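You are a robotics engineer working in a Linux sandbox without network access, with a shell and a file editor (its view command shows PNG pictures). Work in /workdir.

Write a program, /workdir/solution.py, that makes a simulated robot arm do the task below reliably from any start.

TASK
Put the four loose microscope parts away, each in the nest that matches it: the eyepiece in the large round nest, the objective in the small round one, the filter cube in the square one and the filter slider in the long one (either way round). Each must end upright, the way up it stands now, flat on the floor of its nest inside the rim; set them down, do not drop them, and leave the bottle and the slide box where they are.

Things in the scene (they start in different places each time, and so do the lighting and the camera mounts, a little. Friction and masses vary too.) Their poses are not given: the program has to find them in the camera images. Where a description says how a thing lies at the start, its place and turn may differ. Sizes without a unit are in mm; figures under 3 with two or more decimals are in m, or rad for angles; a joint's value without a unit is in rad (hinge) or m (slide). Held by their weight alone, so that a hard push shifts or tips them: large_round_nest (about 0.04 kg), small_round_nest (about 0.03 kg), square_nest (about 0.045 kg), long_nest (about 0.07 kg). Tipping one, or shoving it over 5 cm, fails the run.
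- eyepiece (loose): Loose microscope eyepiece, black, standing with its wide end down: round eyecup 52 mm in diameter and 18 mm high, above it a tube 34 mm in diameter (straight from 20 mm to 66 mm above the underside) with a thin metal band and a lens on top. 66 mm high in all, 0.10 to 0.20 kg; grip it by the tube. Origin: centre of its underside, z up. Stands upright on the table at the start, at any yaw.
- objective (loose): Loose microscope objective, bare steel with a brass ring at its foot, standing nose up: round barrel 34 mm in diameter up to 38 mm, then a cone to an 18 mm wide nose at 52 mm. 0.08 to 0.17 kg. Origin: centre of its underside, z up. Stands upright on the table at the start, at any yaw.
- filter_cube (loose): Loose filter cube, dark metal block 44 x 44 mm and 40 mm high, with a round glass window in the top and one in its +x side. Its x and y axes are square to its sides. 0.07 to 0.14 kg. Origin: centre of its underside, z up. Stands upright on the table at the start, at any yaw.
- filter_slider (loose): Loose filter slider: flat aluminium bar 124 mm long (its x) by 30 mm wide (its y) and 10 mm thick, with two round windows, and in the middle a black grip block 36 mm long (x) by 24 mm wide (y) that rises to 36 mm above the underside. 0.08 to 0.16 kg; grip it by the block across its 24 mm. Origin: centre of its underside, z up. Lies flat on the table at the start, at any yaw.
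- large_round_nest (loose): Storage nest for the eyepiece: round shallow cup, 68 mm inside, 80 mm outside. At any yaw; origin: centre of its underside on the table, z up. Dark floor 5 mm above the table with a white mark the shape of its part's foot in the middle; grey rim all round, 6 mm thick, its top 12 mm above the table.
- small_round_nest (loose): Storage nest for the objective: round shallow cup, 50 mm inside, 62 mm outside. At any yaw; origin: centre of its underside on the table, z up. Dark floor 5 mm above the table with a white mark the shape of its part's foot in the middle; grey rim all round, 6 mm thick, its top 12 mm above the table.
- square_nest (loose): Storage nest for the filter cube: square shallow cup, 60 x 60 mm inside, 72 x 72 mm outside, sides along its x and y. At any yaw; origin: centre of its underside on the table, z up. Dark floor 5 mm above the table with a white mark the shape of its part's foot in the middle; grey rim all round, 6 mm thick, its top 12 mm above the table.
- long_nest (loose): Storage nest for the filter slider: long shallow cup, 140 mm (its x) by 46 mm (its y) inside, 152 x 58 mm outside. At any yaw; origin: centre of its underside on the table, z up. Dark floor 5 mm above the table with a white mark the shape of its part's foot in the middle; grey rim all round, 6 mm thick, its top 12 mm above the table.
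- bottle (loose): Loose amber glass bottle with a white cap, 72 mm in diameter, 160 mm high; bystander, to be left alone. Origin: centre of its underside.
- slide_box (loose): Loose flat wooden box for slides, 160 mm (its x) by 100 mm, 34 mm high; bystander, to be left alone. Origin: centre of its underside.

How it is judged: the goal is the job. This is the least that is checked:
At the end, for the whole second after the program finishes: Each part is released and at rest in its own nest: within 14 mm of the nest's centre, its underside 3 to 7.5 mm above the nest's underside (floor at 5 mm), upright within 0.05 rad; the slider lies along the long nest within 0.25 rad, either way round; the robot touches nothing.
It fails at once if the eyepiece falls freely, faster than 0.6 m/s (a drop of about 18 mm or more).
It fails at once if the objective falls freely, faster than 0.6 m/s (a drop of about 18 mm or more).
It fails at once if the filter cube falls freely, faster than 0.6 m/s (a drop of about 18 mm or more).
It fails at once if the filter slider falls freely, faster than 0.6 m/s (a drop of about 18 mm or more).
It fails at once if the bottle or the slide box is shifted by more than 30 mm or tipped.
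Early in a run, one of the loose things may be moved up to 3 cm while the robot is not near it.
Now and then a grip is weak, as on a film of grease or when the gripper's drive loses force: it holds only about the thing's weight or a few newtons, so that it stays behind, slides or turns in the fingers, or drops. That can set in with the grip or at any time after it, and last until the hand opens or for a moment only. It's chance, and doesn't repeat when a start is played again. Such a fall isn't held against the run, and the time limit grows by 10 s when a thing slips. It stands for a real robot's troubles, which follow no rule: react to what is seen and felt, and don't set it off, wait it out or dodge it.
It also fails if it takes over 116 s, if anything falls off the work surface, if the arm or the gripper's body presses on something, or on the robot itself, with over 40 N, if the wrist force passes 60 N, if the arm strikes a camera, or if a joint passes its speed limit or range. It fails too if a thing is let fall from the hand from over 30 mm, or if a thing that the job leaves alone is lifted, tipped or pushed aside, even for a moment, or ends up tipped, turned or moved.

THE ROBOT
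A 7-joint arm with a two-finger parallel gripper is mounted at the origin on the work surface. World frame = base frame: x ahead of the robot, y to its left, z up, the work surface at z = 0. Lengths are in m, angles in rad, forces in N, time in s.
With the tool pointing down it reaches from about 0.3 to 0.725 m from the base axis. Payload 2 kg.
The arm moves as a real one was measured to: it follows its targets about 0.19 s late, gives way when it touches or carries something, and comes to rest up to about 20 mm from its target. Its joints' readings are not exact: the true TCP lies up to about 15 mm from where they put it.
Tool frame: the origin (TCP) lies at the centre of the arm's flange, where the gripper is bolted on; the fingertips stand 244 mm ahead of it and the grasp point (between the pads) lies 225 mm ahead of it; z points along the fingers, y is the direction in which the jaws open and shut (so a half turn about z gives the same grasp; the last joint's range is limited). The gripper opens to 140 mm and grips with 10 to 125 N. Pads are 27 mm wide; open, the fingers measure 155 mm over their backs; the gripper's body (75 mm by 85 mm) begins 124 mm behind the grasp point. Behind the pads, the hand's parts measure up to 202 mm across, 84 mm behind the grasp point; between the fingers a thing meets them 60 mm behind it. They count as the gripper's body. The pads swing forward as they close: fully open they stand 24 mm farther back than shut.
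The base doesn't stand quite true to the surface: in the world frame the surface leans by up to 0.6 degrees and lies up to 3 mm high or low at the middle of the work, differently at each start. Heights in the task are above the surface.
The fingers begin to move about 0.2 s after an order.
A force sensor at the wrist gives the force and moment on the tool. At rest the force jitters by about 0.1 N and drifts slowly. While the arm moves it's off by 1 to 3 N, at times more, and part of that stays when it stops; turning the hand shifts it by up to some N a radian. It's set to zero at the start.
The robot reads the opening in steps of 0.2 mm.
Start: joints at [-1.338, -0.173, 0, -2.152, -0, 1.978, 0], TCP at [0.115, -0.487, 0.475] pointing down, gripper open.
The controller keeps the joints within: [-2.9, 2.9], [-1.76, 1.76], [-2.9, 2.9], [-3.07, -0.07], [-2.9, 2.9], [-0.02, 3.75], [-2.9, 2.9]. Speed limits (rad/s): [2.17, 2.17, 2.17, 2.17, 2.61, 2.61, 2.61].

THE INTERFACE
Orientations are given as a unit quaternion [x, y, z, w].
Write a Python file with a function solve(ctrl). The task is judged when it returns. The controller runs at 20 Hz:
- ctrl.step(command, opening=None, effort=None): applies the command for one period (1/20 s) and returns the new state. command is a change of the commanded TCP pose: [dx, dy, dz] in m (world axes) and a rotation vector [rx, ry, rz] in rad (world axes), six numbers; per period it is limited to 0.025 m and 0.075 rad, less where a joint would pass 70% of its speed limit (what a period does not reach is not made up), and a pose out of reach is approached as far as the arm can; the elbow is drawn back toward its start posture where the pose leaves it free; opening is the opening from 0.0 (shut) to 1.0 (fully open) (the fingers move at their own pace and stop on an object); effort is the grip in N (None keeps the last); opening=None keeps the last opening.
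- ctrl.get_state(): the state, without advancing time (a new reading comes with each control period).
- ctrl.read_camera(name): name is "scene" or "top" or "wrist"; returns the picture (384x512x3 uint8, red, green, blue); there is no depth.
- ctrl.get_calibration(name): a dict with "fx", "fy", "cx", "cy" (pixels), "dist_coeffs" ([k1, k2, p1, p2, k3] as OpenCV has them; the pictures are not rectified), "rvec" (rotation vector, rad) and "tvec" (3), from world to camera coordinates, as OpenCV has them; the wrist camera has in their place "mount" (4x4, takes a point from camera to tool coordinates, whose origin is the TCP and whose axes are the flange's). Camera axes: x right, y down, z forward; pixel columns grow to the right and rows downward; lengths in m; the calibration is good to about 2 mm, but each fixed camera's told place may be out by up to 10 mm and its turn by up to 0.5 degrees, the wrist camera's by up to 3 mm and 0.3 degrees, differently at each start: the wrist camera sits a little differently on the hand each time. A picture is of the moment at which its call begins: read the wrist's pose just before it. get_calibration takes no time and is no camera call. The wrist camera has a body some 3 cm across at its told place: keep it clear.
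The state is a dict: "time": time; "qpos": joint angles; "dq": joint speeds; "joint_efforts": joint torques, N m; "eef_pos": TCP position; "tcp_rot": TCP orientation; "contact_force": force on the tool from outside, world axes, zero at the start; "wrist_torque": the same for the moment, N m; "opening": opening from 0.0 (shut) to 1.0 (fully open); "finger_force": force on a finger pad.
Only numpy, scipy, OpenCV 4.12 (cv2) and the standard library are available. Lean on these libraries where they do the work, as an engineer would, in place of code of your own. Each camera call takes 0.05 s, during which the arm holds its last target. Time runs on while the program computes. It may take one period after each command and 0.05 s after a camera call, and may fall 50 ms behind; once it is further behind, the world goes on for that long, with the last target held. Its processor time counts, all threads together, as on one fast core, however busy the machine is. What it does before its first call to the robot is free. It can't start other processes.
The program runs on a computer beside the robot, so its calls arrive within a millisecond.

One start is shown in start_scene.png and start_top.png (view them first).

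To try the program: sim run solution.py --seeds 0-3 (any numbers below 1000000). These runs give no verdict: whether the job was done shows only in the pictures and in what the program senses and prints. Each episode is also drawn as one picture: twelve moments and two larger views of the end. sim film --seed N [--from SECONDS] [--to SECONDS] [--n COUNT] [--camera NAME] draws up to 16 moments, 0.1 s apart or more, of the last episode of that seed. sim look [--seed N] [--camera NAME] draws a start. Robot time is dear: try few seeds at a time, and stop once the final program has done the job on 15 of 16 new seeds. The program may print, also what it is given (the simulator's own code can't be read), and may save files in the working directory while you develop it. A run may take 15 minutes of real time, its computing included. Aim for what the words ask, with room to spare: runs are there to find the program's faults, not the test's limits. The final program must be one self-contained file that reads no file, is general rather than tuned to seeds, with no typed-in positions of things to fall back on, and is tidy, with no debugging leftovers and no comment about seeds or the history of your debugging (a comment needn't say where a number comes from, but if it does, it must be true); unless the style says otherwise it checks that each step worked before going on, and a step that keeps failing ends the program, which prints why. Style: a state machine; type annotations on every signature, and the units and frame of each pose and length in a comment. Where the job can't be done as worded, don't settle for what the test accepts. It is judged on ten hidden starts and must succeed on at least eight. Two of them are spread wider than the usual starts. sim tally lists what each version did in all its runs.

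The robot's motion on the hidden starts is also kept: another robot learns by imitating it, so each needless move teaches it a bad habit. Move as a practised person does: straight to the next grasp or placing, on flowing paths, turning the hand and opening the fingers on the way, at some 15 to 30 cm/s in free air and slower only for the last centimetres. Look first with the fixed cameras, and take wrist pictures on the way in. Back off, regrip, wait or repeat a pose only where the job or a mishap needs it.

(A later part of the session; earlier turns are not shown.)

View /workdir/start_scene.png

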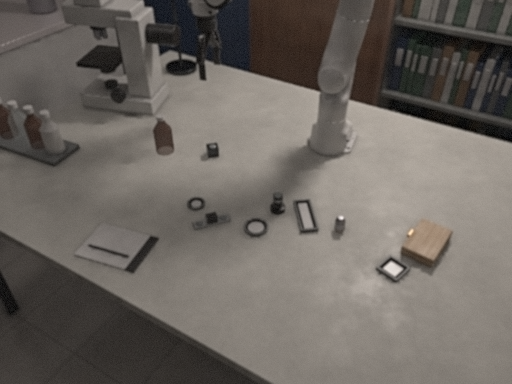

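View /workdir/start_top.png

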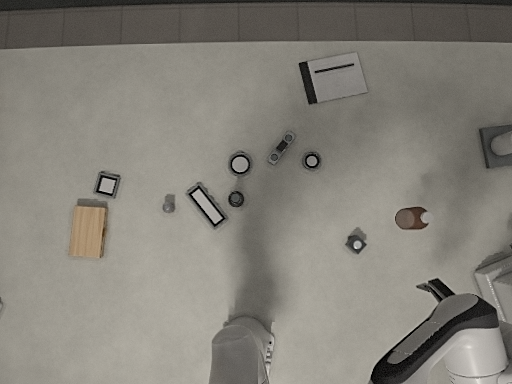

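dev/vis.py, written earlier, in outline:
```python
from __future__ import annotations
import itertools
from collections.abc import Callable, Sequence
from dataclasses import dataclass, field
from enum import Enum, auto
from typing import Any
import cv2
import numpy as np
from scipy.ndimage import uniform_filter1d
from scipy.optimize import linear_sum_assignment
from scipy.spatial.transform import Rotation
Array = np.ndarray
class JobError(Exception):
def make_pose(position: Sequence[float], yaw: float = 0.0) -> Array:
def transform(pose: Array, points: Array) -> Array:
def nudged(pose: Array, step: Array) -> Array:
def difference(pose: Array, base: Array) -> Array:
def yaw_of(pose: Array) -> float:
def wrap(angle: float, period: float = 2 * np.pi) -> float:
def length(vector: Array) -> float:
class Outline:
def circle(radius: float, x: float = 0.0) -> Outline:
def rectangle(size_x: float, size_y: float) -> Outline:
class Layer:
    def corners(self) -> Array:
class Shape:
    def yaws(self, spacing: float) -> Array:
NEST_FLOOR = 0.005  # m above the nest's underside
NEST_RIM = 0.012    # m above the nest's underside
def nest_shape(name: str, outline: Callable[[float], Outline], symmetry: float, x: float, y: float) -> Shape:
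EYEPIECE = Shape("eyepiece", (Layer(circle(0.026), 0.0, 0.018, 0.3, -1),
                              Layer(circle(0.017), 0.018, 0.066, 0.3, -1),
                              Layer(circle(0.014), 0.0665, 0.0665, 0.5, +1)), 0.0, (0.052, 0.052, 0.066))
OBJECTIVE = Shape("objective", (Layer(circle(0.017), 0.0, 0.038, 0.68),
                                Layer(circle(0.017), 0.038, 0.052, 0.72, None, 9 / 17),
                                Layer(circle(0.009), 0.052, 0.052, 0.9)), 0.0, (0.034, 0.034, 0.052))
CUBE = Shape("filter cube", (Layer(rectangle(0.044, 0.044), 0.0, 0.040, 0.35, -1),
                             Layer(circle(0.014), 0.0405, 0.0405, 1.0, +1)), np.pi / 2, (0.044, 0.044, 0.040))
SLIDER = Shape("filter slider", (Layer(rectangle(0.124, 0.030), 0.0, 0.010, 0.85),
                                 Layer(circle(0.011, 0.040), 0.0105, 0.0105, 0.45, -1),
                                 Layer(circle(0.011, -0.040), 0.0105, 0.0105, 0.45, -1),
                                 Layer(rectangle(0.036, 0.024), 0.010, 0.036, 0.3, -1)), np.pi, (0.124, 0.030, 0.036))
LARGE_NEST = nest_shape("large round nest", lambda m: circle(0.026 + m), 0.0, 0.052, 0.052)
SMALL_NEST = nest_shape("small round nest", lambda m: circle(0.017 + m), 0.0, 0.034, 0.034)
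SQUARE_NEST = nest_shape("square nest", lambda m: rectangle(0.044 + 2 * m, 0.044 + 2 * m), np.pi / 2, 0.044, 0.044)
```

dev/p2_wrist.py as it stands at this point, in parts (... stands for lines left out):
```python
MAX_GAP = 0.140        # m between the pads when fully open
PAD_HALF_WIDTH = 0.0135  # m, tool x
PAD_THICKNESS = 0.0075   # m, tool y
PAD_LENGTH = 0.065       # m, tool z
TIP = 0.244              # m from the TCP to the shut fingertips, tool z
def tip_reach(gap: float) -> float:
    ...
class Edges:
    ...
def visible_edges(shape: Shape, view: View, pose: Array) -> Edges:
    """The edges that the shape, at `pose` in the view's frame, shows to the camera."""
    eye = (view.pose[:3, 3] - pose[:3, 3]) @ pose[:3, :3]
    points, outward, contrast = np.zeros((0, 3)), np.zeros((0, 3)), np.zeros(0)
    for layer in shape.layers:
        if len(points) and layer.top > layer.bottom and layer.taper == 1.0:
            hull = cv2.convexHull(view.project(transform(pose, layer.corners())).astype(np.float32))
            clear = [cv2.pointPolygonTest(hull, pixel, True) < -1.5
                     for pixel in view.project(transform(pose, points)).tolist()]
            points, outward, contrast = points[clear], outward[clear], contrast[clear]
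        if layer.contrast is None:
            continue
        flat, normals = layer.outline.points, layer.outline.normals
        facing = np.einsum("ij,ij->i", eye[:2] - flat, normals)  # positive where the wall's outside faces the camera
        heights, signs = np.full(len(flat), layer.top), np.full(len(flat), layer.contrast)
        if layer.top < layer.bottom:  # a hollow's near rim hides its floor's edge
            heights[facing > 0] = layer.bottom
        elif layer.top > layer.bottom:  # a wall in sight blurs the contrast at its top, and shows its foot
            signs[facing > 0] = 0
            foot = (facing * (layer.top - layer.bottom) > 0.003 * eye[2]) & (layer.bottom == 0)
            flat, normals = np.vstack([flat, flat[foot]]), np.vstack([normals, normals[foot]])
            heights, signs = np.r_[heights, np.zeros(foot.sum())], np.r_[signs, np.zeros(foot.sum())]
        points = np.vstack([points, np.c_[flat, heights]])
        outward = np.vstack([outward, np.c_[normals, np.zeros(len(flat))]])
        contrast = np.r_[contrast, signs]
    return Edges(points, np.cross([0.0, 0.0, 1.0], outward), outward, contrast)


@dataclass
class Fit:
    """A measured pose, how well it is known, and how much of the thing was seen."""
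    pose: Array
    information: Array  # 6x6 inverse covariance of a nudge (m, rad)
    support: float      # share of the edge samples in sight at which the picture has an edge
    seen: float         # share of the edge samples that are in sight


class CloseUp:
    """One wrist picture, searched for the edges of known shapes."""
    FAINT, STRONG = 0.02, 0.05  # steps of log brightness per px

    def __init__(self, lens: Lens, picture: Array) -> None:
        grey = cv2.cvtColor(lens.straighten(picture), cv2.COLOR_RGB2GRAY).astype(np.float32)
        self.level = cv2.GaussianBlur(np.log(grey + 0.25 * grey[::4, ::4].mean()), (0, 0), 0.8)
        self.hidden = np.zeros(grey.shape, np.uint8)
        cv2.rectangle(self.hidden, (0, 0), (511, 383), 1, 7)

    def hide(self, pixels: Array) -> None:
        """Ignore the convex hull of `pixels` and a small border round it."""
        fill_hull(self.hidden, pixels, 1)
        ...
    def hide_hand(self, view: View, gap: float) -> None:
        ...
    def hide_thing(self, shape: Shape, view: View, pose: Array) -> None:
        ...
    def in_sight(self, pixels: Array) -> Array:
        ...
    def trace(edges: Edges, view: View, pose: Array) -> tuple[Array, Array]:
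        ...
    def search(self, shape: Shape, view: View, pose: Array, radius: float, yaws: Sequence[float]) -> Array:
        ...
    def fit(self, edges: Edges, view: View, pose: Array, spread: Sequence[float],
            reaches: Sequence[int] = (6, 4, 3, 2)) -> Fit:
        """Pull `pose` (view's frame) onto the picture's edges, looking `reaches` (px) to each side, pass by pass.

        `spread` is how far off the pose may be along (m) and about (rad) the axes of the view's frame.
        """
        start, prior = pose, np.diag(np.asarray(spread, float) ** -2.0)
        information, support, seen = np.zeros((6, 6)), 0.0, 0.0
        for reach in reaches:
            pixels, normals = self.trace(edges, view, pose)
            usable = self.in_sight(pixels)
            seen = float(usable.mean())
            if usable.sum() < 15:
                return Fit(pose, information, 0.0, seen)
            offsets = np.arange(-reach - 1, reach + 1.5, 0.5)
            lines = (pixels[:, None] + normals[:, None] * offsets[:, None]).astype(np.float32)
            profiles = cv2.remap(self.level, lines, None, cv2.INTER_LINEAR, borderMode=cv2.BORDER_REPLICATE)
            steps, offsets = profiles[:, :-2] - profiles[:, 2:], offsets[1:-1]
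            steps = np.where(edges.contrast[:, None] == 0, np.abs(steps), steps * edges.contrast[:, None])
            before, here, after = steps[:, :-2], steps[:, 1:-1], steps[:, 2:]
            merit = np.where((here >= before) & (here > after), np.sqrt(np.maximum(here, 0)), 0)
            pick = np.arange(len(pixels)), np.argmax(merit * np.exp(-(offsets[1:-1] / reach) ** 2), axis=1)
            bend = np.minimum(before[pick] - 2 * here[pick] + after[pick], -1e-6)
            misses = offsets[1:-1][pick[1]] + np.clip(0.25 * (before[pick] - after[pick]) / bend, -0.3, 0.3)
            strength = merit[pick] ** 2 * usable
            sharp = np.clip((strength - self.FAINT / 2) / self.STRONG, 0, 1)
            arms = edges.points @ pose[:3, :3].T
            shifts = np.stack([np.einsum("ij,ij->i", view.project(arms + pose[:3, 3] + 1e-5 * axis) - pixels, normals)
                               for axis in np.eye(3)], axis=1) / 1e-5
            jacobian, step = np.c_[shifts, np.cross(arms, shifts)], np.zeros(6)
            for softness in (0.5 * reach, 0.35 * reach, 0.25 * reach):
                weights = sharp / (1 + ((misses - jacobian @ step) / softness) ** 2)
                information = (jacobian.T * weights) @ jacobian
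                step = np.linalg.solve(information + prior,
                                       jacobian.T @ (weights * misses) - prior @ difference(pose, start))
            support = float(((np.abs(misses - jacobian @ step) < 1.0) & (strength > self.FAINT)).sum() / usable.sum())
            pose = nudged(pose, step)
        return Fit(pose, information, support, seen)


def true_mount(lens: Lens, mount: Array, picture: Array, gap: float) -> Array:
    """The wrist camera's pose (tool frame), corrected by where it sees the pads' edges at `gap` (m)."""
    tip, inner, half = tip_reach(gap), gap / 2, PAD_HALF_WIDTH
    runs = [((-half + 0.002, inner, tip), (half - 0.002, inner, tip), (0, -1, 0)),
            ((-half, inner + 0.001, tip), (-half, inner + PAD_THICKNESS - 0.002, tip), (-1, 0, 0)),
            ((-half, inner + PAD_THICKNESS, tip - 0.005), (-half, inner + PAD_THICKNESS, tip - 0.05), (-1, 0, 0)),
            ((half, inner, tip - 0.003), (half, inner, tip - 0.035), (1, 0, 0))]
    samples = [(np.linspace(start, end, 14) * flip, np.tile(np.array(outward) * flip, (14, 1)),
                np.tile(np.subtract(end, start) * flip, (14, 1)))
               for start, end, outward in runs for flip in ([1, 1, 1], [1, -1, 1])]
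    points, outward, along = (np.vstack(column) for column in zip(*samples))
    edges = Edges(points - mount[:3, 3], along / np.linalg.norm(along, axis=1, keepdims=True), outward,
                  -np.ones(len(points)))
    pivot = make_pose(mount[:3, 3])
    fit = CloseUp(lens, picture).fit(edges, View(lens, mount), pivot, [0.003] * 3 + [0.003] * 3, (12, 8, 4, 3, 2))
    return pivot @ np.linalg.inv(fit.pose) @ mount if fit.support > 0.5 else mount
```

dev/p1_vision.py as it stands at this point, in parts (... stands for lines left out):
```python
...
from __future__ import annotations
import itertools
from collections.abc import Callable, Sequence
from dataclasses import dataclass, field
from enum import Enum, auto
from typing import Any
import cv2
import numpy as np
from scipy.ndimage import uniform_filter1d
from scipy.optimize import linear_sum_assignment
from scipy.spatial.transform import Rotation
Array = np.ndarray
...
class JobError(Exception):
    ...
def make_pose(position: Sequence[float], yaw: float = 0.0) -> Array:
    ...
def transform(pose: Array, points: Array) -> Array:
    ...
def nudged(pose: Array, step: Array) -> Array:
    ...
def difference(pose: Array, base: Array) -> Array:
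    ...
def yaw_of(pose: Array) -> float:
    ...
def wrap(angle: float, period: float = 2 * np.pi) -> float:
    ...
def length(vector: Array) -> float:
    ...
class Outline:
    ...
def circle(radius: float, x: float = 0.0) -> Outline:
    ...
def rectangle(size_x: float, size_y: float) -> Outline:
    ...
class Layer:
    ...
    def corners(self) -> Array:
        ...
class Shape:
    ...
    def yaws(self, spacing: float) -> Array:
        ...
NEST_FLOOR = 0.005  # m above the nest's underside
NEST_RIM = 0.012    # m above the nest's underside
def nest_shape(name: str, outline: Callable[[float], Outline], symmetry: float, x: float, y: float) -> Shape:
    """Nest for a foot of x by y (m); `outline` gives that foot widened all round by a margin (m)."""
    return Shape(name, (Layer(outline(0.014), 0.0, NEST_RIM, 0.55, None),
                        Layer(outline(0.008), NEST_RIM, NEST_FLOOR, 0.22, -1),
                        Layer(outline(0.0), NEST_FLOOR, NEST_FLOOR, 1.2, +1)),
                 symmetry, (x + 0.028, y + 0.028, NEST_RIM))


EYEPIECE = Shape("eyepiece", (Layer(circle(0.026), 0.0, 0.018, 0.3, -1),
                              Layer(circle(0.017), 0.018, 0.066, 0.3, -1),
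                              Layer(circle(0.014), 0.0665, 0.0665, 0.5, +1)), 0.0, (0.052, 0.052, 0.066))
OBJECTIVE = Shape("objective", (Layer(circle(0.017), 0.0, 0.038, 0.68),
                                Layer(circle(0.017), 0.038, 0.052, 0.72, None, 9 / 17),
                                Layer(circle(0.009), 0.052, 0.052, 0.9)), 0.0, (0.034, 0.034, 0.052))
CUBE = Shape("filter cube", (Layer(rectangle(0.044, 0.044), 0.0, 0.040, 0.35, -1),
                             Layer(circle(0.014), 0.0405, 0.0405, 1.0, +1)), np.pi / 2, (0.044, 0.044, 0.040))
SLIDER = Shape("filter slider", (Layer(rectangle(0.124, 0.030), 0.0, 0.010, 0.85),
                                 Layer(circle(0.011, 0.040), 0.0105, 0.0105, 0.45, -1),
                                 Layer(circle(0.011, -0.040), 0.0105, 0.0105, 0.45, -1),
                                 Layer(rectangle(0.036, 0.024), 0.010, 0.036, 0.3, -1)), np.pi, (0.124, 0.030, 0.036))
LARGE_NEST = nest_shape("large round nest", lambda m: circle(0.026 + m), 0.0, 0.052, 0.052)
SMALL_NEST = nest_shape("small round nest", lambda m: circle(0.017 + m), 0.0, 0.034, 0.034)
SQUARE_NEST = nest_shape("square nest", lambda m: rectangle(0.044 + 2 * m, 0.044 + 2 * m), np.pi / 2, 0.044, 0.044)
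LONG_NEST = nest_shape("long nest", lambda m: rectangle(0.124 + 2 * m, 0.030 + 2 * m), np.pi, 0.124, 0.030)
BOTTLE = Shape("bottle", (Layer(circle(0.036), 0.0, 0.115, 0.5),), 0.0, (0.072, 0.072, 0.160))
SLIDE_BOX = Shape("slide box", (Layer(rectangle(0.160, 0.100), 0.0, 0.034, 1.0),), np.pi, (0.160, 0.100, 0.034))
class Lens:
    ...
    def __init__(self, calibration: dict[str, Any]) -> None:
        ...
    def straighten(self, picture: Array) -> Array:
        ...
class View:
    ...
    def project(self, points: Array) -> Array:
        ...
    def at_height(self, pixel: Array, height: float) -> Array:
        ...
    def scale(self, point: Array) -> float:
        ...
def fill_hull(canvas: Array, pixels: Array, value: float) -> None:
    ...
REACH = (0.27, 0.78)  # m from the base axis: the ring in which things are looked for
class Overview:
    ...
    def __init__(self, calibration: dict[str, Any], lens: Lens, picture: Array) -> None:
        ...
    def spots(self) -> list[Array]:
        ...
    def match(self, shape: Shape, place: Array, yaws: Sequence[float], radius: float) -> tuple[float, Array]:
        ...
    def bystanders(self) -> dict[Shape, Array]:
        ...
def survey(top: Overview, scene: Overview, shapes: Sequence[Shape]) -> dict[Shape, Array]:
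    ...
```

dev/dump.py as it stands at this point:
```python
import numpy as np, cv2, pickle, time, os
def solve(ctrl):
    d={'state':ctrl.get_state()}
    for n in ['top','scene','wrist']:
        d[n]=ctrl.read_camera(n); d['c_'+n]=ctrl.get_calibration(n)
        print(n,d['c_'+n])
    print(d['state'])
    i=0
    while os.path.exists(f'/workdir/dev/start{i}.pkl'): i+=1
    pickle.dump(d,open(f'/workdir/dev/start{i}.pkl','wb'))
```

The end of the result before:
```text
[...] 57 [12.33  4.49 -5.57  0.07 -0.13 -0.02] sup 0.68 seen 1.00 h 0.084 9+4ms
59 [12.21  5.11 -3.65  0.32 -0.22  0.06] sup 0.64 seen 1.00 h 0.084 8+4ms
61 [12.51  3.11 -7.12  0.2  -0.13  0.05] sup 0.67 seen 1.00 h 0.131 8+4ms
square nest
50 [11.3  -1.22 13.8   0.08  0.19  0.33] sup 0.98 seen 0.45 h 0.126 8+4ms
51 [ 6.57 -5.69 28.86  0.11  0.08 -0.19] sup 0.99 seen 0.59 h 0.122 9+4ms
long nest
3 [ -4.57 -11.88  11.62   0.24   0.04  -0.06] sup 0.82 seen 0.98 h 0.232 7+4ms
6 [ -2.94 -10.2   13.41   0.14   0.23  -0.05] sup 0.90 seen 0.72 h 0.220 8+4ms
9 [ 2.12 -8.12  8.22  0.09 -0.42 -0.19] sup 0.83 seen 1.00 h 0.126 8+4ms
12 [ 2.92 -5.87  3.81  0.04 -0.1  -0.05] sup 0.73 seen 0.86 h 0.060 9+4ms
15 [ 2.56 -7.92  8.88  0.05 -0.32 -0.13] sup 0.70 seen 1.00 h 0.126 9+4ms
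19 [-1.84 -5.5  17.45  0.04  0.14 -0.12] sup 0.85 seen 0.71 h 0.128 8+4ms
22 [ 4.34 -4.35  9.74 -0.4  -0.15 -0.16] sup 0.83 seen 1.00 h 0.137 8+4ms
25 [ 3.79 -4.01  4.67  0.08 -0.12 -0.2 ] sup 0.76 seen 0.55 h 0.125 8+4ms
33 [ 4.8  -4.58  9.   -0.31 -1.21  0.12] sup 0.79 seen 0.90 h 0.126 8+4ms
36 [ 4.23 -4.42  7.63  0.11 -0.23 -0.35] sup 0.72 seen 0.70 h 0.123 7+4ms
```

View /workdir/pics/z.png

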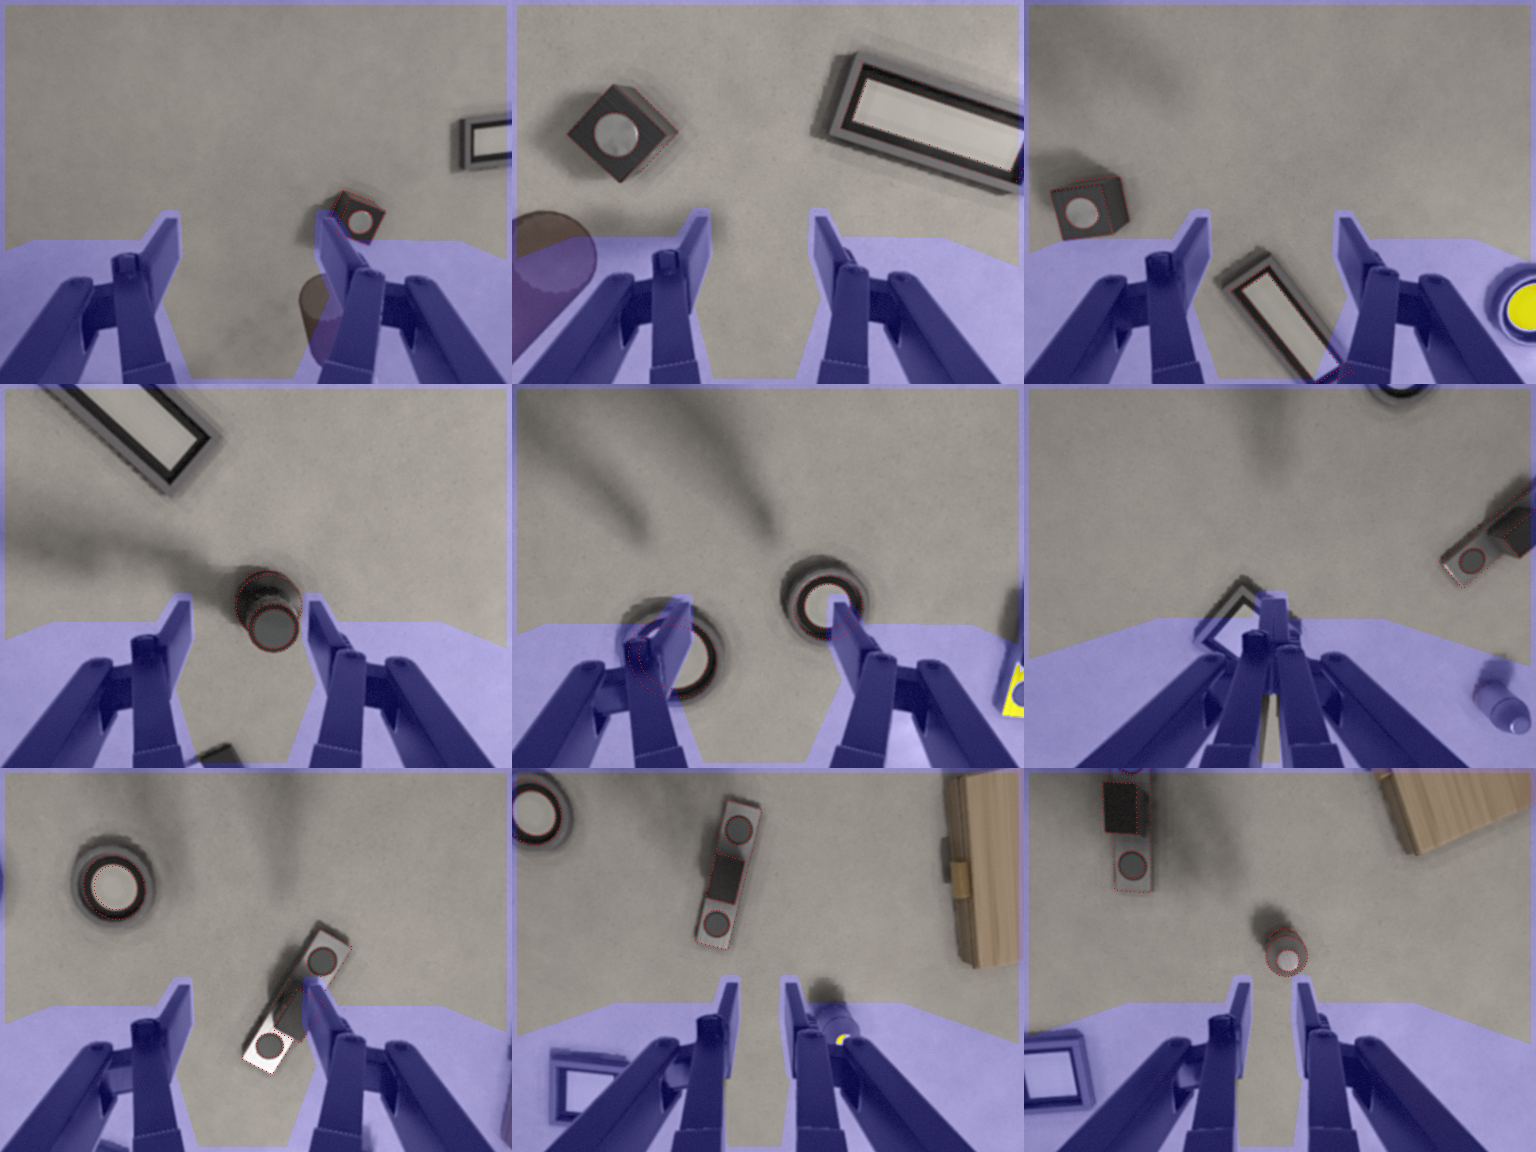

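```bash
cd /workdir/dev; cat > t4.py <<'E'
import sys,glob,pickle,time
import numpy as np,cv2
import vis as S
from scipy.spatial.transform import Rotation as Ro
np.set_printoptions(precision=2,suppress=True,linewidth=200)
d=pickle.load(open(f'start4.pkl','rb'));c=d['c_wrist'];L=S.Lens(c);m=c['mount']
shapes=[S.EYEPIECE,S.OBJECTIVE,S.CUBE,S.SLIDER,S.LARGE_NEST,S.SMALL_NEST,S.SQUARE_NEST,S.LONG_NEST]
top,sc=[S.Overview(d['c_'+n],S.Lens(d['c_'+n]),d[n]) for n in('top','scene')]
r=S.survey(top,sc,shapes)
P=pickle.load(open('exp1.pkl','rb'))['pics'];ims=[]
def crop(im,px,n=130):
    o=np.round(px.mean(0)).astype(int)-n//2;k=5
    z=cv2.resize(cv2.convertScaleAbs(cv2.getRectSubPix(im,(n,n),tuple(o+(n-1)/2)),alpha=1.4),None,fx=k,fy=k,interpolation=cv2.INTER_CUBIC)
    for u in px: cv2.circle(z,tuple(np.round((u-o)*k+2).astype(int)),1,(255,0,0),-1)
    return z
for i,s in [(57,S.SMALL_NEST),(47,S.LARGE_NEST),(41,S.SMALL_NEST),(9,S.LONG_NEST),(62,S.SLIDER),(57,S.SLIDER),(28,S.EYEPIECE)]:
    st,pic=P[i]
    T=np.eye(4);T[:3,:3]=Ro.from_quat(st['tcp_rot']).as_matrix();T[:3,3]=st['eef_pos']
    cu=S.CloseUp(L,pic);cu.hide_hand(S.View(L,m),st['opening']*.14);v=S.View(L,T@m)
    p=cu.search(s,v,r[s],.055,[S.yaw_of(r[s])])
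    e=S.visible_edges(s,v,p);f=cu.fit(e,v,p,[.02,.02,.015,.01,.01,.1])
    ims.append(crop(L.straighten(pic),v.project(S.transform(f.pose,e.points))))
of=S.CloseUp.fit
def fit(self,e,v,*a,**k):
    f=of(self,e,v,*a,**k); px=v.project(S.transform(f.pose,e.points)); print(S.difference(f.pose,a[0]))
    for sel in (px[:,0]<250,px[:,0]>250): ims.append(crop(L.straighten(d['wrist']),px[sel]))
    return f
S.CloseUp.fit=fit
S.true_mount(L,m,d['wrist'],.14)
cv2.imwrite('../pics/z.png',np.vstack([np.hstack(ims[k*3:k*3+3]) for k in range(3)])[...,::-1])
E
python3 t4.py
```

View /workdir/pics/z.png

```text
[ 0. -0. -0. -0.  0. -0.]
```

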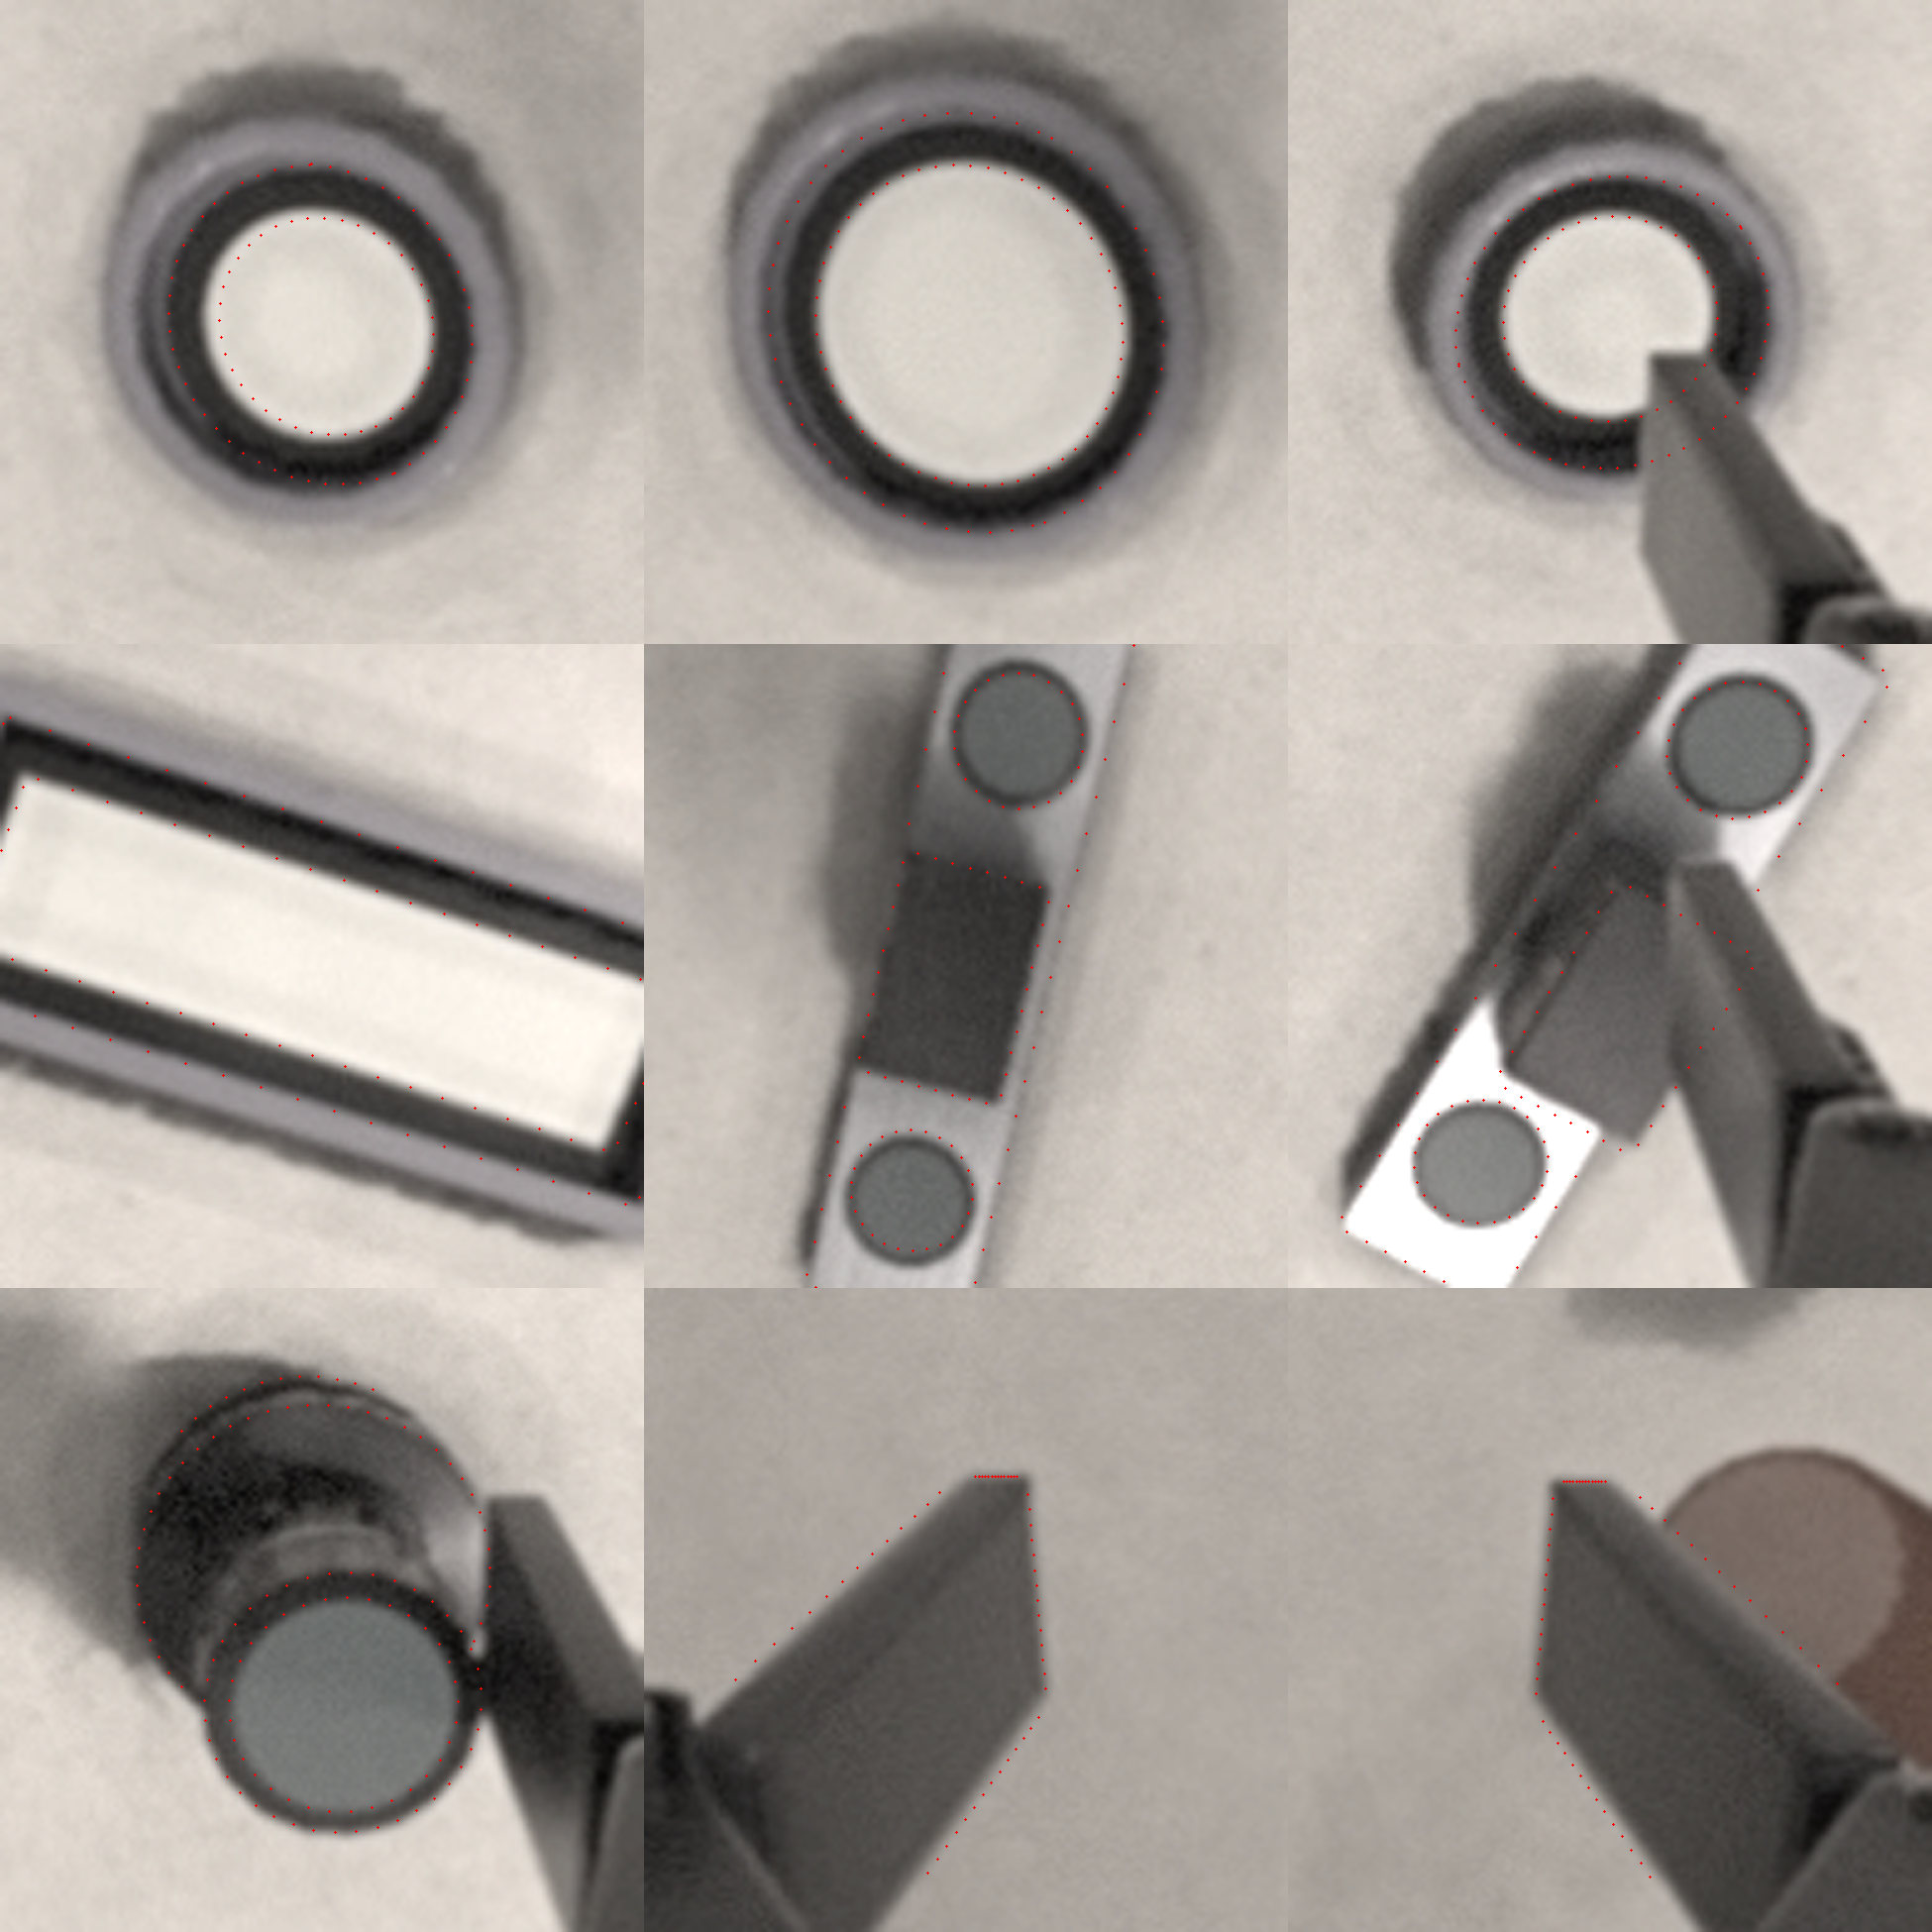

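```bash
cd /workdir/dev; python3 - <<'E'
s=open('p2_wrist.py').read()
s=s.replace('''        self.level = cv2.GaussianBlur(np.log(grey + 0.25 * grey[::4, ::4].mean()), (0, 0), 0.8)
''','''        self.level = cv2.GaussianBlur(grey / grey[::4, ::4].mean(), (0, 0), 0.7)
''').replace("FAINT, STRONG = 0.02, 0.05  # steps of log brightness per px","FAINT, STRONG = 0.02, 0.05  # brightness steps per px, as shares of the picture's mean")
s=s.replace('''  # a hollow's near rim hides its floor's edge
            heights[facing > 0] = layer.bottom
''','''  # only the near rim of a hollow makes one clean edge against its floor
            near = facing > -0.03 * eye[2]
            flat, normals, heights, signs = flat[near], normals[near], np.full(near.sum(), layer.bottom), signs[near]
''')
s=s.replace("            pose = nudged(pose, step)\n","            self.dbg=(misses - jacobian @ step, weights)\n            pose = nudged(pose, step)\n")
open('p2_wrist.py','w').write(s)
s=open('p1_vision.py').read()
s=s.replace("0.011, 0.040","0.011, 0.041").replace("0.011, -0.040","0.011, -0.041")
open('p1_vision.py','w').write(s)
E
cat p1_vision.py p2_wrist.py > vis.py
cat > t5.py <<'E'
import sys,glob,pickle,time
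import numpy as np,cv2
import vis as S
from scipy.spatial.transform import Rotation as Ro
np.set_printoptions(precision=2,suppress=True,linewidth=200)
of=S.CloseUp.fit
def fit(self,*a,**k):
    global LF,LD; LF=of(self,*a,**k); LD=self.dbg; return LF
S.CloseUp.fit=fit
for i in range(8):
    d=pickle.load(open(f'start{i}.pkl','rb'));c=d['c_wrist'];L=S.Lens(c)
    m=S.true_mount(L,c['mount'],d['wrist'],.14)
    print(i,S.difference(m,c['mount'])*[1e3,1e3,1e3,57,57,57],LF.support,np.median(LD[0].reshape(8,14),1), LD[0].reshape(8,14)[[4,5,6,7],-1])
P=pickle.load(open('exp1.pkl','rb'))['pics']
for i in (0,3,4,11,19,27,33,38,48,64):
    m=S.true_mount(L,c['mount'],P[i][1],P[i][0]['opening']*.14)
    print(i,round(P[i][0]['opening'],2),S.difference(m,c['mount'])*[1e3,1e3,1e3,57,57,57],LF.support,np.median(LD[0].reshape(8,14),1))
d=pickle.load(open(f'start4.pkl','rb'));m=S.true_mount(L,c['mount'],d['wrist'],.14)
shapes=[S.EYEPIECE,S.OBJECTIVE,S.CUBE,S.SLIDER,S.LARGE_NEST,S.SMALL_NEST,S.SQUARE_NEST,S.LONG_NEST]
top,sc=[S.Overview(d['c_'+n],S.Lens(d['c_'+n]),d[n]) for n in('top','scene')]
r=S.survey(top,sc,shapes)
out={s:[] for s in shapes};res={}
for i,(st,pic) in enumerate(P):
    T=np.eye(4);T[:3,:3]=Ro.from_quat(st['tcp_rot']).as_matrix();T[:3,3]=st['eef_pos']
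    cu=S.CloseUp(L,pic);cu.hide_hand(S.View(L,m),st['opening']*.14);v=S.View(L,T@m)
    for s in shapes:
        if cu.in_sight(v.project(S.transform(r[s],S.visible_edges(s,v,r[s]).points))).mean()<.7: continue
        p=cu.search(s,v,r[s],.055,[S.yaw_of(r[s])])
        e=S.visible_edges(s,v,p);f=cu.fit(e,v,p,[.02,.02,.015,.01,.01,.1])
        e=S.visible_edges(s,v,f.pose);f=cu.fit(e,v,f.pose,[.02,.02,.015,.01,.01,.1],(3,2))
        out[s].append(f'{i}:{f.pose[2,3]*1e3:.0f}({f.support:.1f})')
        for pt,o,a,w in zip(e.points,e.outward,*LD):
            key=(s.name,round(pt[2],4),('x' if abs(o[0])>.95 else 'y' if abs(o[1])>.95 else '')+(('o' if o[0]*pt[0]>0 else 'i') if abs(o[0])>.95 else '') if s.symmetry else '')
            if w>.1: res.setdefault(key,[]).append(a/v.scale(f.pose[:3,3])*1e3)
for s in shapes: print(s.name,' '.join(out[s]))
for k in sorted(res): print(k,len(res[k]),f'{np.median(res[k]):.2f} +- {np.std(res[k]):.2f}')
E
python3 t5.py
```

```text
0 [-3.38  0.92  3.09 -0.06  0.02  0.06] 0.6517857142857143 [ 0.02 -0.26 -0.03  0.28 -1.98 -0.35 -1.2  -2.55] [-2.21 -0.49 -0.93 -2.58]
1 [0. 0. 0. 0. 0. 0.] 0.5 [-0.1  -0.01  0.02  0.03 -1.3  -1.8  -1.88 -1.94] [-1.25 -2.35 -2.06 -2.08]
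2 [0. 0. 0. 0. 0. 0.] 0.5 [-0.03 -0.01  0.16  0.06 -1.7  -1.86 -1.41 -1.74] [-1.66  1.8  -1.67 -1.98]
3 [-1.12  0.45  0.5  -0.03  0.06  0.1 ] 0.5178571428571429 [-0.02 -0.27 -0.03  0.39 -1.88 -1.1  -1.46 -2.52] [-2.08 -1.1  -1.56 -2.55]
4 [0. 0. 0. 0. 0. 0.] 0.5 [-0.04  0.03  0.01 -0.03 -1.63 -2.32 -1.63 -1.83] [-1.83  2.16 -1.67 -1.92]
5 [0. 0. 0. 0. 0. 0.] 0.5 [-0.08 -0.03  0.11  0.01 -1.49 -1.66 -2.   -1.9 ] [-1.72 -2.43 -2.04 -1.95]
6 [0. 0. 0. 0. 0. 0.] 0.5 [-0.09 -0.21  0.04  0.24 -1.7  -1.42 -1.52 -2.35] [-1.96 -2.3  -1.67 -2.35]
7 [0. 0. 0. 0. 0. 0.] 0.5 [-0.1   0.13 -0.02 -0.01 -1.39 -2.14 -1.62 -1.41] [-1.24  1.86 -2.   -1.74]
0 0.84 [0. 0. 0. 0. 0. 0.] 0.5 [-0.1  -0.19  0.02  0.14 -1.59 -1.27 -1.49 -2.07]
3 0.6 [-1.43  0.69  3.79  0.02  0.01  0.02] 0.5267857142857143 [-0.25 -0.18  0.06  0.09 -1.1  -1.23 -1.58 -1.55]
4 0.6 [-0.8   0.8   5.6   0.01 -0.03 -0.13] 0.5803571428571429 [-0.43  0.38  0.16 -0.82 -1.9  -2.12 -0.87 -1.57]
11 0.45 [-1.35  0.4   3.76 -0.02 -0.    0.04] 0.6517857142857143 [-0.14 -0.3   0.01  0.14 -1.2  -1.05 -0.84 -1.41]
19 0.55 [-1.48  0.58  3.48  0.02  0.01  0.05] 0.5357142857142857 [-0.23 -0.11 -0.05  0.07 -1.23 -1.13 -1.41 -1.34]
27 0.5 [-1.67  0.5   3.2   0.01 -0.    0.07] 0.6517857142857143 [-0.24 -0.49  0.    0.11 -1.04 -0.83 -1.75 -1.61]
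33 0.3 [-2.01  0.21  1.68 -0.05  0.   -0.03] 0.6696428571428571 [-2.22 -0.92  0.06  0.04 -1.06 -0.3  -0.46 -2.4 ]
38 0.6 [-1.81  0.73  3.31  0.07  0.01  0.19] 0.5892857142857143 [-0.55 -0.08 -0.16  0.25 -0.35 -1.01 -2.51 -1.53]
48 0.0 [0. 0. 0. 0. 0. 0.] 0.48214285714285715 [ 0.65  1.4   0.04  0.01 -0.53 -0.41 -1.5  -1.5 ]
64 0.2 [-2.39  0.54  0.62 -0.02 -0.01 -0.01] 0.9017857142857143 [-0.3  -0.42  0.06  0.   -0.51 -0.43 -0.82 -0.89]
eyepiece 23:-1(0.8) 24:0(0.8) 25:-0(0.8) 26:1(0.8) 27:2(0.8) 28:1(0.9) 29:2(0.9) 30:2(0.8)
objective 63:3(0.9) 64:0(0.9)
filter cube 0:-11(0.9) 1:-10(0.9) 2:-11(0.9) 3:-7(0.8) 4:-5(0.8) 5:-7(0.8) 7:-3(0.9) 8:-1(1.0) 9:-1(1.0) 10:-0(0.9) 11:1(0.8) 12:1(0.8) 13:1(0.8) 14:2(0.8) 15:1(0.9) 16:-0(0.9) 17:0(0.9) 18:-1(0.7) 19:-2(0.8) 20:-1(0.8) 21:-1(0.8)
filter slider 45:1(0.7) 46:1(0.6) 47:2(0.6) 48:2(0.6) 51:2(0.5) 52:-0(0.6) 53:4(0.8) 54:4(0.8) 55:4(0.8) 56:5(0.8) 57:5(0.8) 58:5(0.7) 59:5(0.7) 60:5(0.7) 61:4(0.7) 62:1(0.7)
large round nest 22:5(0.9) 36:5(0.9) 37:10(0.8) 38:13(0.9) 39:9(0.9) 40:9(0.9) 41:8(0.9) 45:8(0.9) 46:13(0.9) 47:11(0.9)
small round nest 37:5(0.9) 38:7(0.9) 39:9(0.9) 40:9(0.9) 41:9(0.9) 42:8(0.8) 43:9(0.8) 44:10(0.9) 45:10(0.9) 46:8(0.9) 47:5(0.9) 52:8(1.0) 53:11(0.9) 54:12(0.9) 55:12(0.9) 56:12(0.9) 57:11(0.9) 58:11(0.9) 59:11(0.9) 60:12(0.9) 61:12(0.9) 62:11(0.9)
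square nest 
long nest 3:7(1.0) 4:9(1.0) 5:9(1.0) 6:10(1.0) 7:8(1.0) 8:7(1.0) 9:4(1.0) 10:4(1.0) 11:4(1.0) 12:3(1.0) 13:3(1.0) 14:3(1.0) 15:4(1.0) 16:7(1.0) 19:15(1.0) 20:15(1.0) 21:11(1.0) 22:10(1.0) 23:11(0.9) 32:9(1.0) 33:9(1.0) 34:8(1.0) 35:8(1.0) 36:8(1.0)
('eyepiece', np.float64(0.0), '') 86 -0.17 +- 0.37
('eyepiece', np.float64(0.018), '') 209 0.28 +- 0.46
('eyepiece', np.float64(0.066), '') 258 0.11 +- 0.34
('eyepiece', np.float64(0.0665), '') 251 -0.46 +- 0.30
('filter cube', np.float64(0.0), 'xo') 121 0.20 +- 0.47
('filter cube', np.float64(0.0), 'y') 228 -0.13 +- 0.14
('filter cube', np.float64(0.04), 'xo') 429 0.22 +- 0.33
('filter cube', np.float64(0.04), 'y') 429 0.16 +- 0.31
('filter cube', np.float64(0.0405), '') 404 -0.63 +- 0.35
('filter cube', np.float64(0.0405), 'xo') 133 -0.76 +- 0.26
('filter cube', np.float64(0.0405), 'y') 124 -0.52 +- 0.42
('filter slider', np.float64(0.0), 'y') 16 0.17 +- 0.52
('filter slider', np.float64(0.01), 'xo') 210 0.01 +- 0.38
('filter slider', np.float64(0.01), 'y') 416 -0.37 +- 0.43
('filter slider', np.float64(0.0105), '') 460 0.75 +- 0.31
('filter slider', np.float64(0.0105), 'xi') 92 0.56 +- 0.40
('filter slider', np.float64(0.0105), 'xo') 78 1.01 +- 0.26
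('filter slider', np.float64(0.0105), 'y') 118 0.63 +- 0.24
('filter slider', np.float64(0.036), 'xo') 193 -0.35 +- 0.58
('filter slider', np.float64(0.036), 'y') 157 -0.07 +- 0.39
('large round nest', np.float64(0.005), '') 423 0.11 +- 0.19
('large round nest', np.float64(0.012), '') 208 -0.30 +- 0.49
('long nest', np.float64(0.005), 'xo') 340 0.27 +- 0.34
('long nest', np.float64(0.005), 'y') 896 0.34 +- 0.22
('long nest', np.float64(0.012), 'xo') 281 -0.24 +- 0.19
('long nest', np.float64(0.012), 'y') 412 -0.18 +- 0.19
('objective', np.float64(0.0), '') 22 -0.15 +- 0.39
('objective', np.float64(0.038), '') 67 0.11 +- 0.42
('objective', np.float64(0.052), '') 37 -0.29 +- 0.38
('small round nest', np.float64(0.005), '') 821 0.15 +- 0.21
('small round nest', np.float64(0.012), '') 482 -0.29 +- 0.40
```

```bash
cd /workdir/dev; python3 - <<'E'
s=open('p2_wrist.py').read()
s=s.replace('''            ((-half, inner + PAD_THICKNESS, tip - 0.005), (-half, inner + PAD_THICKNESS, tip - 0.05), (-1, 0, 0)),
            ((half, inner, tip - 0.003), (half, inner, tip - 0.035), (1, 0, 0))]''','''            ((-side, outer, tip - 0.005), (-side, outer, tip - 0.05), (-1, 0, 0)),
            ((side, inner, tip - 0.003), (side, inner, tip - 0.035), (1, 0, 0))]''')
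s=s.replace("    runs = [","    side, outer = half - 0.001, inner + PAD_THICKNESS  # the long edges show 1 mm inside the pad's full width\n    runs = [")
s=s.replace("            strength = merit[pick] ** 2 * usable\n","""            strength = merit[pick] ** 2 * usable
            inside, outside = profiles[pick[0], pick[1]], profiles[pick[0], pick[1] + 4]
            misses -= self.BLOOM * (inside - outside) / (inside + outside + 1e-3)
""").replace("\n\n    def __init__(self, lens: Lens, picture: Array) -> None:\n        grey","\n    BLOOM = 0.8                 # px by which white spreads into black\n\n    def __init__(self, lens: Lens, picture: Array) -> None:\n        grey")
open('p2_wrist.py','w').write(s)
s=open('p1_vision.py').read()
s=s.replace("0.011, 0.041","0.012, 0.0412").replace("0.011, -0.041","0.012, -0.0412").replace("circle(0.014), 0.0665","circle(0.0134), 0.0665").replace("circle(0.014), 0.0405","circle(0.013), 0.0405")
open('p1_vision.py','w').write(s)
E
cat p1_vision.py p2_wrist.py > vis.py; python3 t5.py
```

```text
0 [-2.71  1.74  3.09  0.12 -0.08  0.11] 1.0 [-0.08  0.31 -0.01 -0.21 -0.19  0.12 -0.11 -0.39] [-0.02 -0.05 -0.01 -0.45]
1 [-2.27 -1.14  3.02  0.05 -0.08  0.07] 0.9375 [ 0.07  0.11 -0.15 -0.07 -0.01 -0.91 -0.16 -0.57] [ 0.16 -1.69 -0.31 -0.68]
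2 [-3.32  1.24  2.   -0.08 -0.03 -0.15] 0.9821428571428571 [ 0.01  0.04  0.09 -0.1  -0.08 -0.37 -0.1  -0.44] [-0.06 -1.85 -0.21 -0.62]
3 [-0.65  0.83  0.45  0.05  0.01  0.14] 1.0 [-0.08  0.03 -0.02 -0.08 -0.17 -0.24 -0.12 -0.82] [ 0.09 -0.04 -0.14 -0.76]
4 [-1.11  0.68  3.72  0.04 -0.02  0.06] 0.8928571428571429 [ 0.    0.07 -0.02 -0.04 -0.14 -2.05 -0.13 -0.45] [-0.12 -1.62 -0.13 -0.38]
5 [ 0.84  1.3   1.52 -0.03  0.02 -0.02] 0.9821428571428571 [ 0.06  0.03 -0.13 -0.04 -0.17 -0.23 -0.48 -0.4 ] [-0.09 -0.68 -0.58 -0.28]
6 [-1.4   1.56  4.62  0.01 -0.03  0.07] 0.9910714285714286 [-0.04  0.03 -0.01  0.02 -0.13 -0.22 -0.09 -0.65] [ 0.25 -1.31 -0.2  -0.57]
7 [-1.27 -0.05  3.11  0.04 -0.06  0.14] 0.875 [ 0.04  0.02 -0.09  0.04  0.   -2.05  0.01 -0.23] [ 0.18 -2.   -0.26 -0.45]
0 0.84 [-1.13  0.61  3.83  0.02 -0.01  0.05] 0.9910714285714286 [-0.01  0.03 -0.03 -0.   -0.18 -0.26 -0.34 -0.64]
3 0.6 [-1.06  0.53  3.82 -0.01 -0.02  0.03] 0.9732142857142857 [ 0.05 -0.01 -0.04  0.01 -0.19 -0.18 -0.49 -0.5 ]
4 0.6 [-1.14  0.7   4.64 -0.01 -0.02 -0.14] 0.8125 [-0.64  0.16  0.26 -0.79 -0.28 -1.16 -0.2  -1.  ]
11 0.45 [-1.12  0.5   4.05 -0.01 -0.01  0.03] 0.9821428571428571 [-0.15 -0.05 -0.    0.01 -0.15 -0.24 -0.16 -0.52]
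19 0.55 [-1.17  0.6   3.68  0.02 -0.03  0.03] 0.9732142857142857 [-0.02  0.08 -0.08 -0.05 -0.17 -0.12 -0.41 -0.44]
27 0.5 [-1.18  0.53  3.7   0.01 -0.04  0.07] 0.9732142857142857 [-0.01  0.   -0.09  0.05 -0.18 -0.19 -0.84 -0.43]
33 0.3 [-1.43  0.4   2.9  -0.05 -0.01 -0.01] 0.7767857142857143 [-2.22 -0.26  0.06  0.01 -0.25 -0.2  -0.11 -2.1 ]
38 0.6 [-1.01  0.52  4.09  0.03 -0.07  0.14] 0.8392857142857143 [ 0.11  0.11 -0.47  0.05 -0.01 -0.08 -1.1  -0.57]
48 0.0 [0. 0. 0. 0. 0. 0.] 0.4642857142857143 [ 0.7   1.49  0.04 -0.   -0.29 -0.18 -1.76 -1.76]
64 0.2 [-1.56  0.58  2.65 -0.   -0.02  0.  ] 0.9375 [-0.14 -0.19  0.   -0.02 -0.1  -0.16 -0.27 -0.39]
eyepiece 23:-1(0.8) 24:0(0.8) 25:-0(0.8) 26:-0(0.9) 27:3(0.8) 28:2(0.8) 29:2(0.8) 30:5(0.8)
objective 63:-1(0.9) 64:-3(0.8)
filter cube 0:-8(0.9) 1:-7(0.9) 2:-5(0.9) 3:-1(0.8) 4:-2(0.9) 5:-6(0.8) 7:-1(1.0) 8:-1(1.0) 9:-1(1.0) 10:-1(1.0) 11:-0(1.0) 12:-0(1.0) 13:-0(1.0) 14:-0(1.0) 15:-1(1.0) 16:-0(1.0) 17:-0(1.0) 18:-1(0.8) 19:-1(0.9) 20:-1(0.9) 21:-1(0.9)
filter slider 45:-3(0.8) 46:-3(0.7) 47:-3(0.7) 51:-3(0.8) 52:-2(0.9) 53:-1(0.9) 54:-1(0.9) 55:-1(0.9) 56:-0(0.9) 57:-0(0.9) 58:-0(0.9) 59:0(0.8) 60:-0(0.9) 61:-1(0.9) 62:-2(0.9)
large round nest 22:-1(1.0) 36:-1(0.9) 37:3(0.9) 38:6(1.0) 39:5(0.9) 40:5(1.0) 41:5(0.9) 45:6(0.9) 46:7(1.0) 47:5(0.9)
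small round nest 37:-1(1.0) 38:1(0.9) 39:2(0.9) 40:2(0.9) 41:3(0.9) 42:3(0.9) 43:3(0.9) 44:3(0.9) 45:3(0.9) 46:1(0.9) 47:-1(0.9) 52:3(1.0) 53:4(0.9) 54:6(0.9) 55:5(0.9) 56:5(0.9) 57:5(0.9) 58:4(0.9) 59:4(0.9) 60:5(0.9) 61:5(1.0) 62:5(0.9)
square nest 
long nest 3:2(1.0) 4:4(1.0) 5:4(1.0) 6:4(1.0) 7:3(1.0) 8:1(1.0) 9:-0(1.0) 10:-0(1.0) 11:-1(1.0) 12:-1(1.0) 13:-1(1.0) 14:-1(1.0) 15:-0(1.0) 16:1(1.0) 18:8(1.0) 19:6(1.0) 20:7(1.0) 21:6(1.0) 22:5(1.0) 23:5(1.0) 31:5(1.0) 32:4(1.0) 33:5(1.0) 34:4(1.0) 35:4(1.0) 36:5(1.0)
('eyepiece', np.float64(0.0), '') 59 -0.24 +- 0.41
('eyepiece', np.float64(0.018), '') 229 0.33 +- 0.47
('eyepiece', np.float64(0.066), '') 268 -0.02 +- 0.35
('eyepiece', np.float64(0.0665), '') 250 -0.10 +- 0.26
('filter cube', np.float64(0.0), 'xo') 121 0.12 +- 0.45
('filter cube', np.float64(0.0), 'y') 228 -0.19 +- 0.15
('filter cube', np.float64(0.04), 'xo') 442 0.05 +- 0.31
('filter cube', np.float64(0.04), 'y') 436 -0.01 +- 0.29
('filter cube', np.float64(0.0405), '') 372 0.09 +- 0.27
('filter cube', np.float64(0.0405), 'xo') 143 -0.08 +- 0.18
('filter cube', np.float64(0.0405), 'y') 123 0.15 +- 0.28
('filter slider', np.float64(0.0), 'y') 3 0.31 +- 0.22
('filter slider', np.float64(0.01), 'xo') 205 -0.03 +- 0.38
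('filter slider', np.float64(0.01), 'y') 401 -0.44 +- 0.44
('filter slider', np.float64(0.0105), '') 463 0.03 +- 0.20
('filter slider', np.float64(0.0105), 'xi') 90 -0.16 +- 0.22
('filter slider', np.float64(0.0105), 'xo') 83 0.16 +- 0.16
('filter slider', np.float64(0.0105), 'y') 175 -0.09 +- 0.20
('filter slider', np.float64(0.036), 'xo') 187 -0.25 +- 0.53
('filter slider', np.float64(0.036), 'y') 148 -0.13 +- 0.47
('large round nest', np.float64(0.005), '') 431 0.02 +- 0.15
('large round nest', np.float64(0.012), '') 222 -0.09 +- 0.49
('long nest', np.float64(0.005), 'xo') 370 0.06 +- 0.17
('long nest', np.float64(0.005), 'y') 981 0.10 +- 0.13
('long nest', np.float64(0.012), 'xo') 307 -0.11 +- 0.14
('long nest', np.float64(0.012), 'y') 443 -0.02 +- 0.17
('objective', np.float64(0.0), '') 22 -0.06 +- 0.38
('objective', np.float64(0.038), '') 67 0.11 +- 0.42
('objective', np.float64(0.052), '') 37 -0.36 +- 0.42
('small round nest', np.float64(0.005), '') 832 0.05 +- 0.13
('small round nest', np.float64(0.012), '') 508 -0.10 +- 0.44
```

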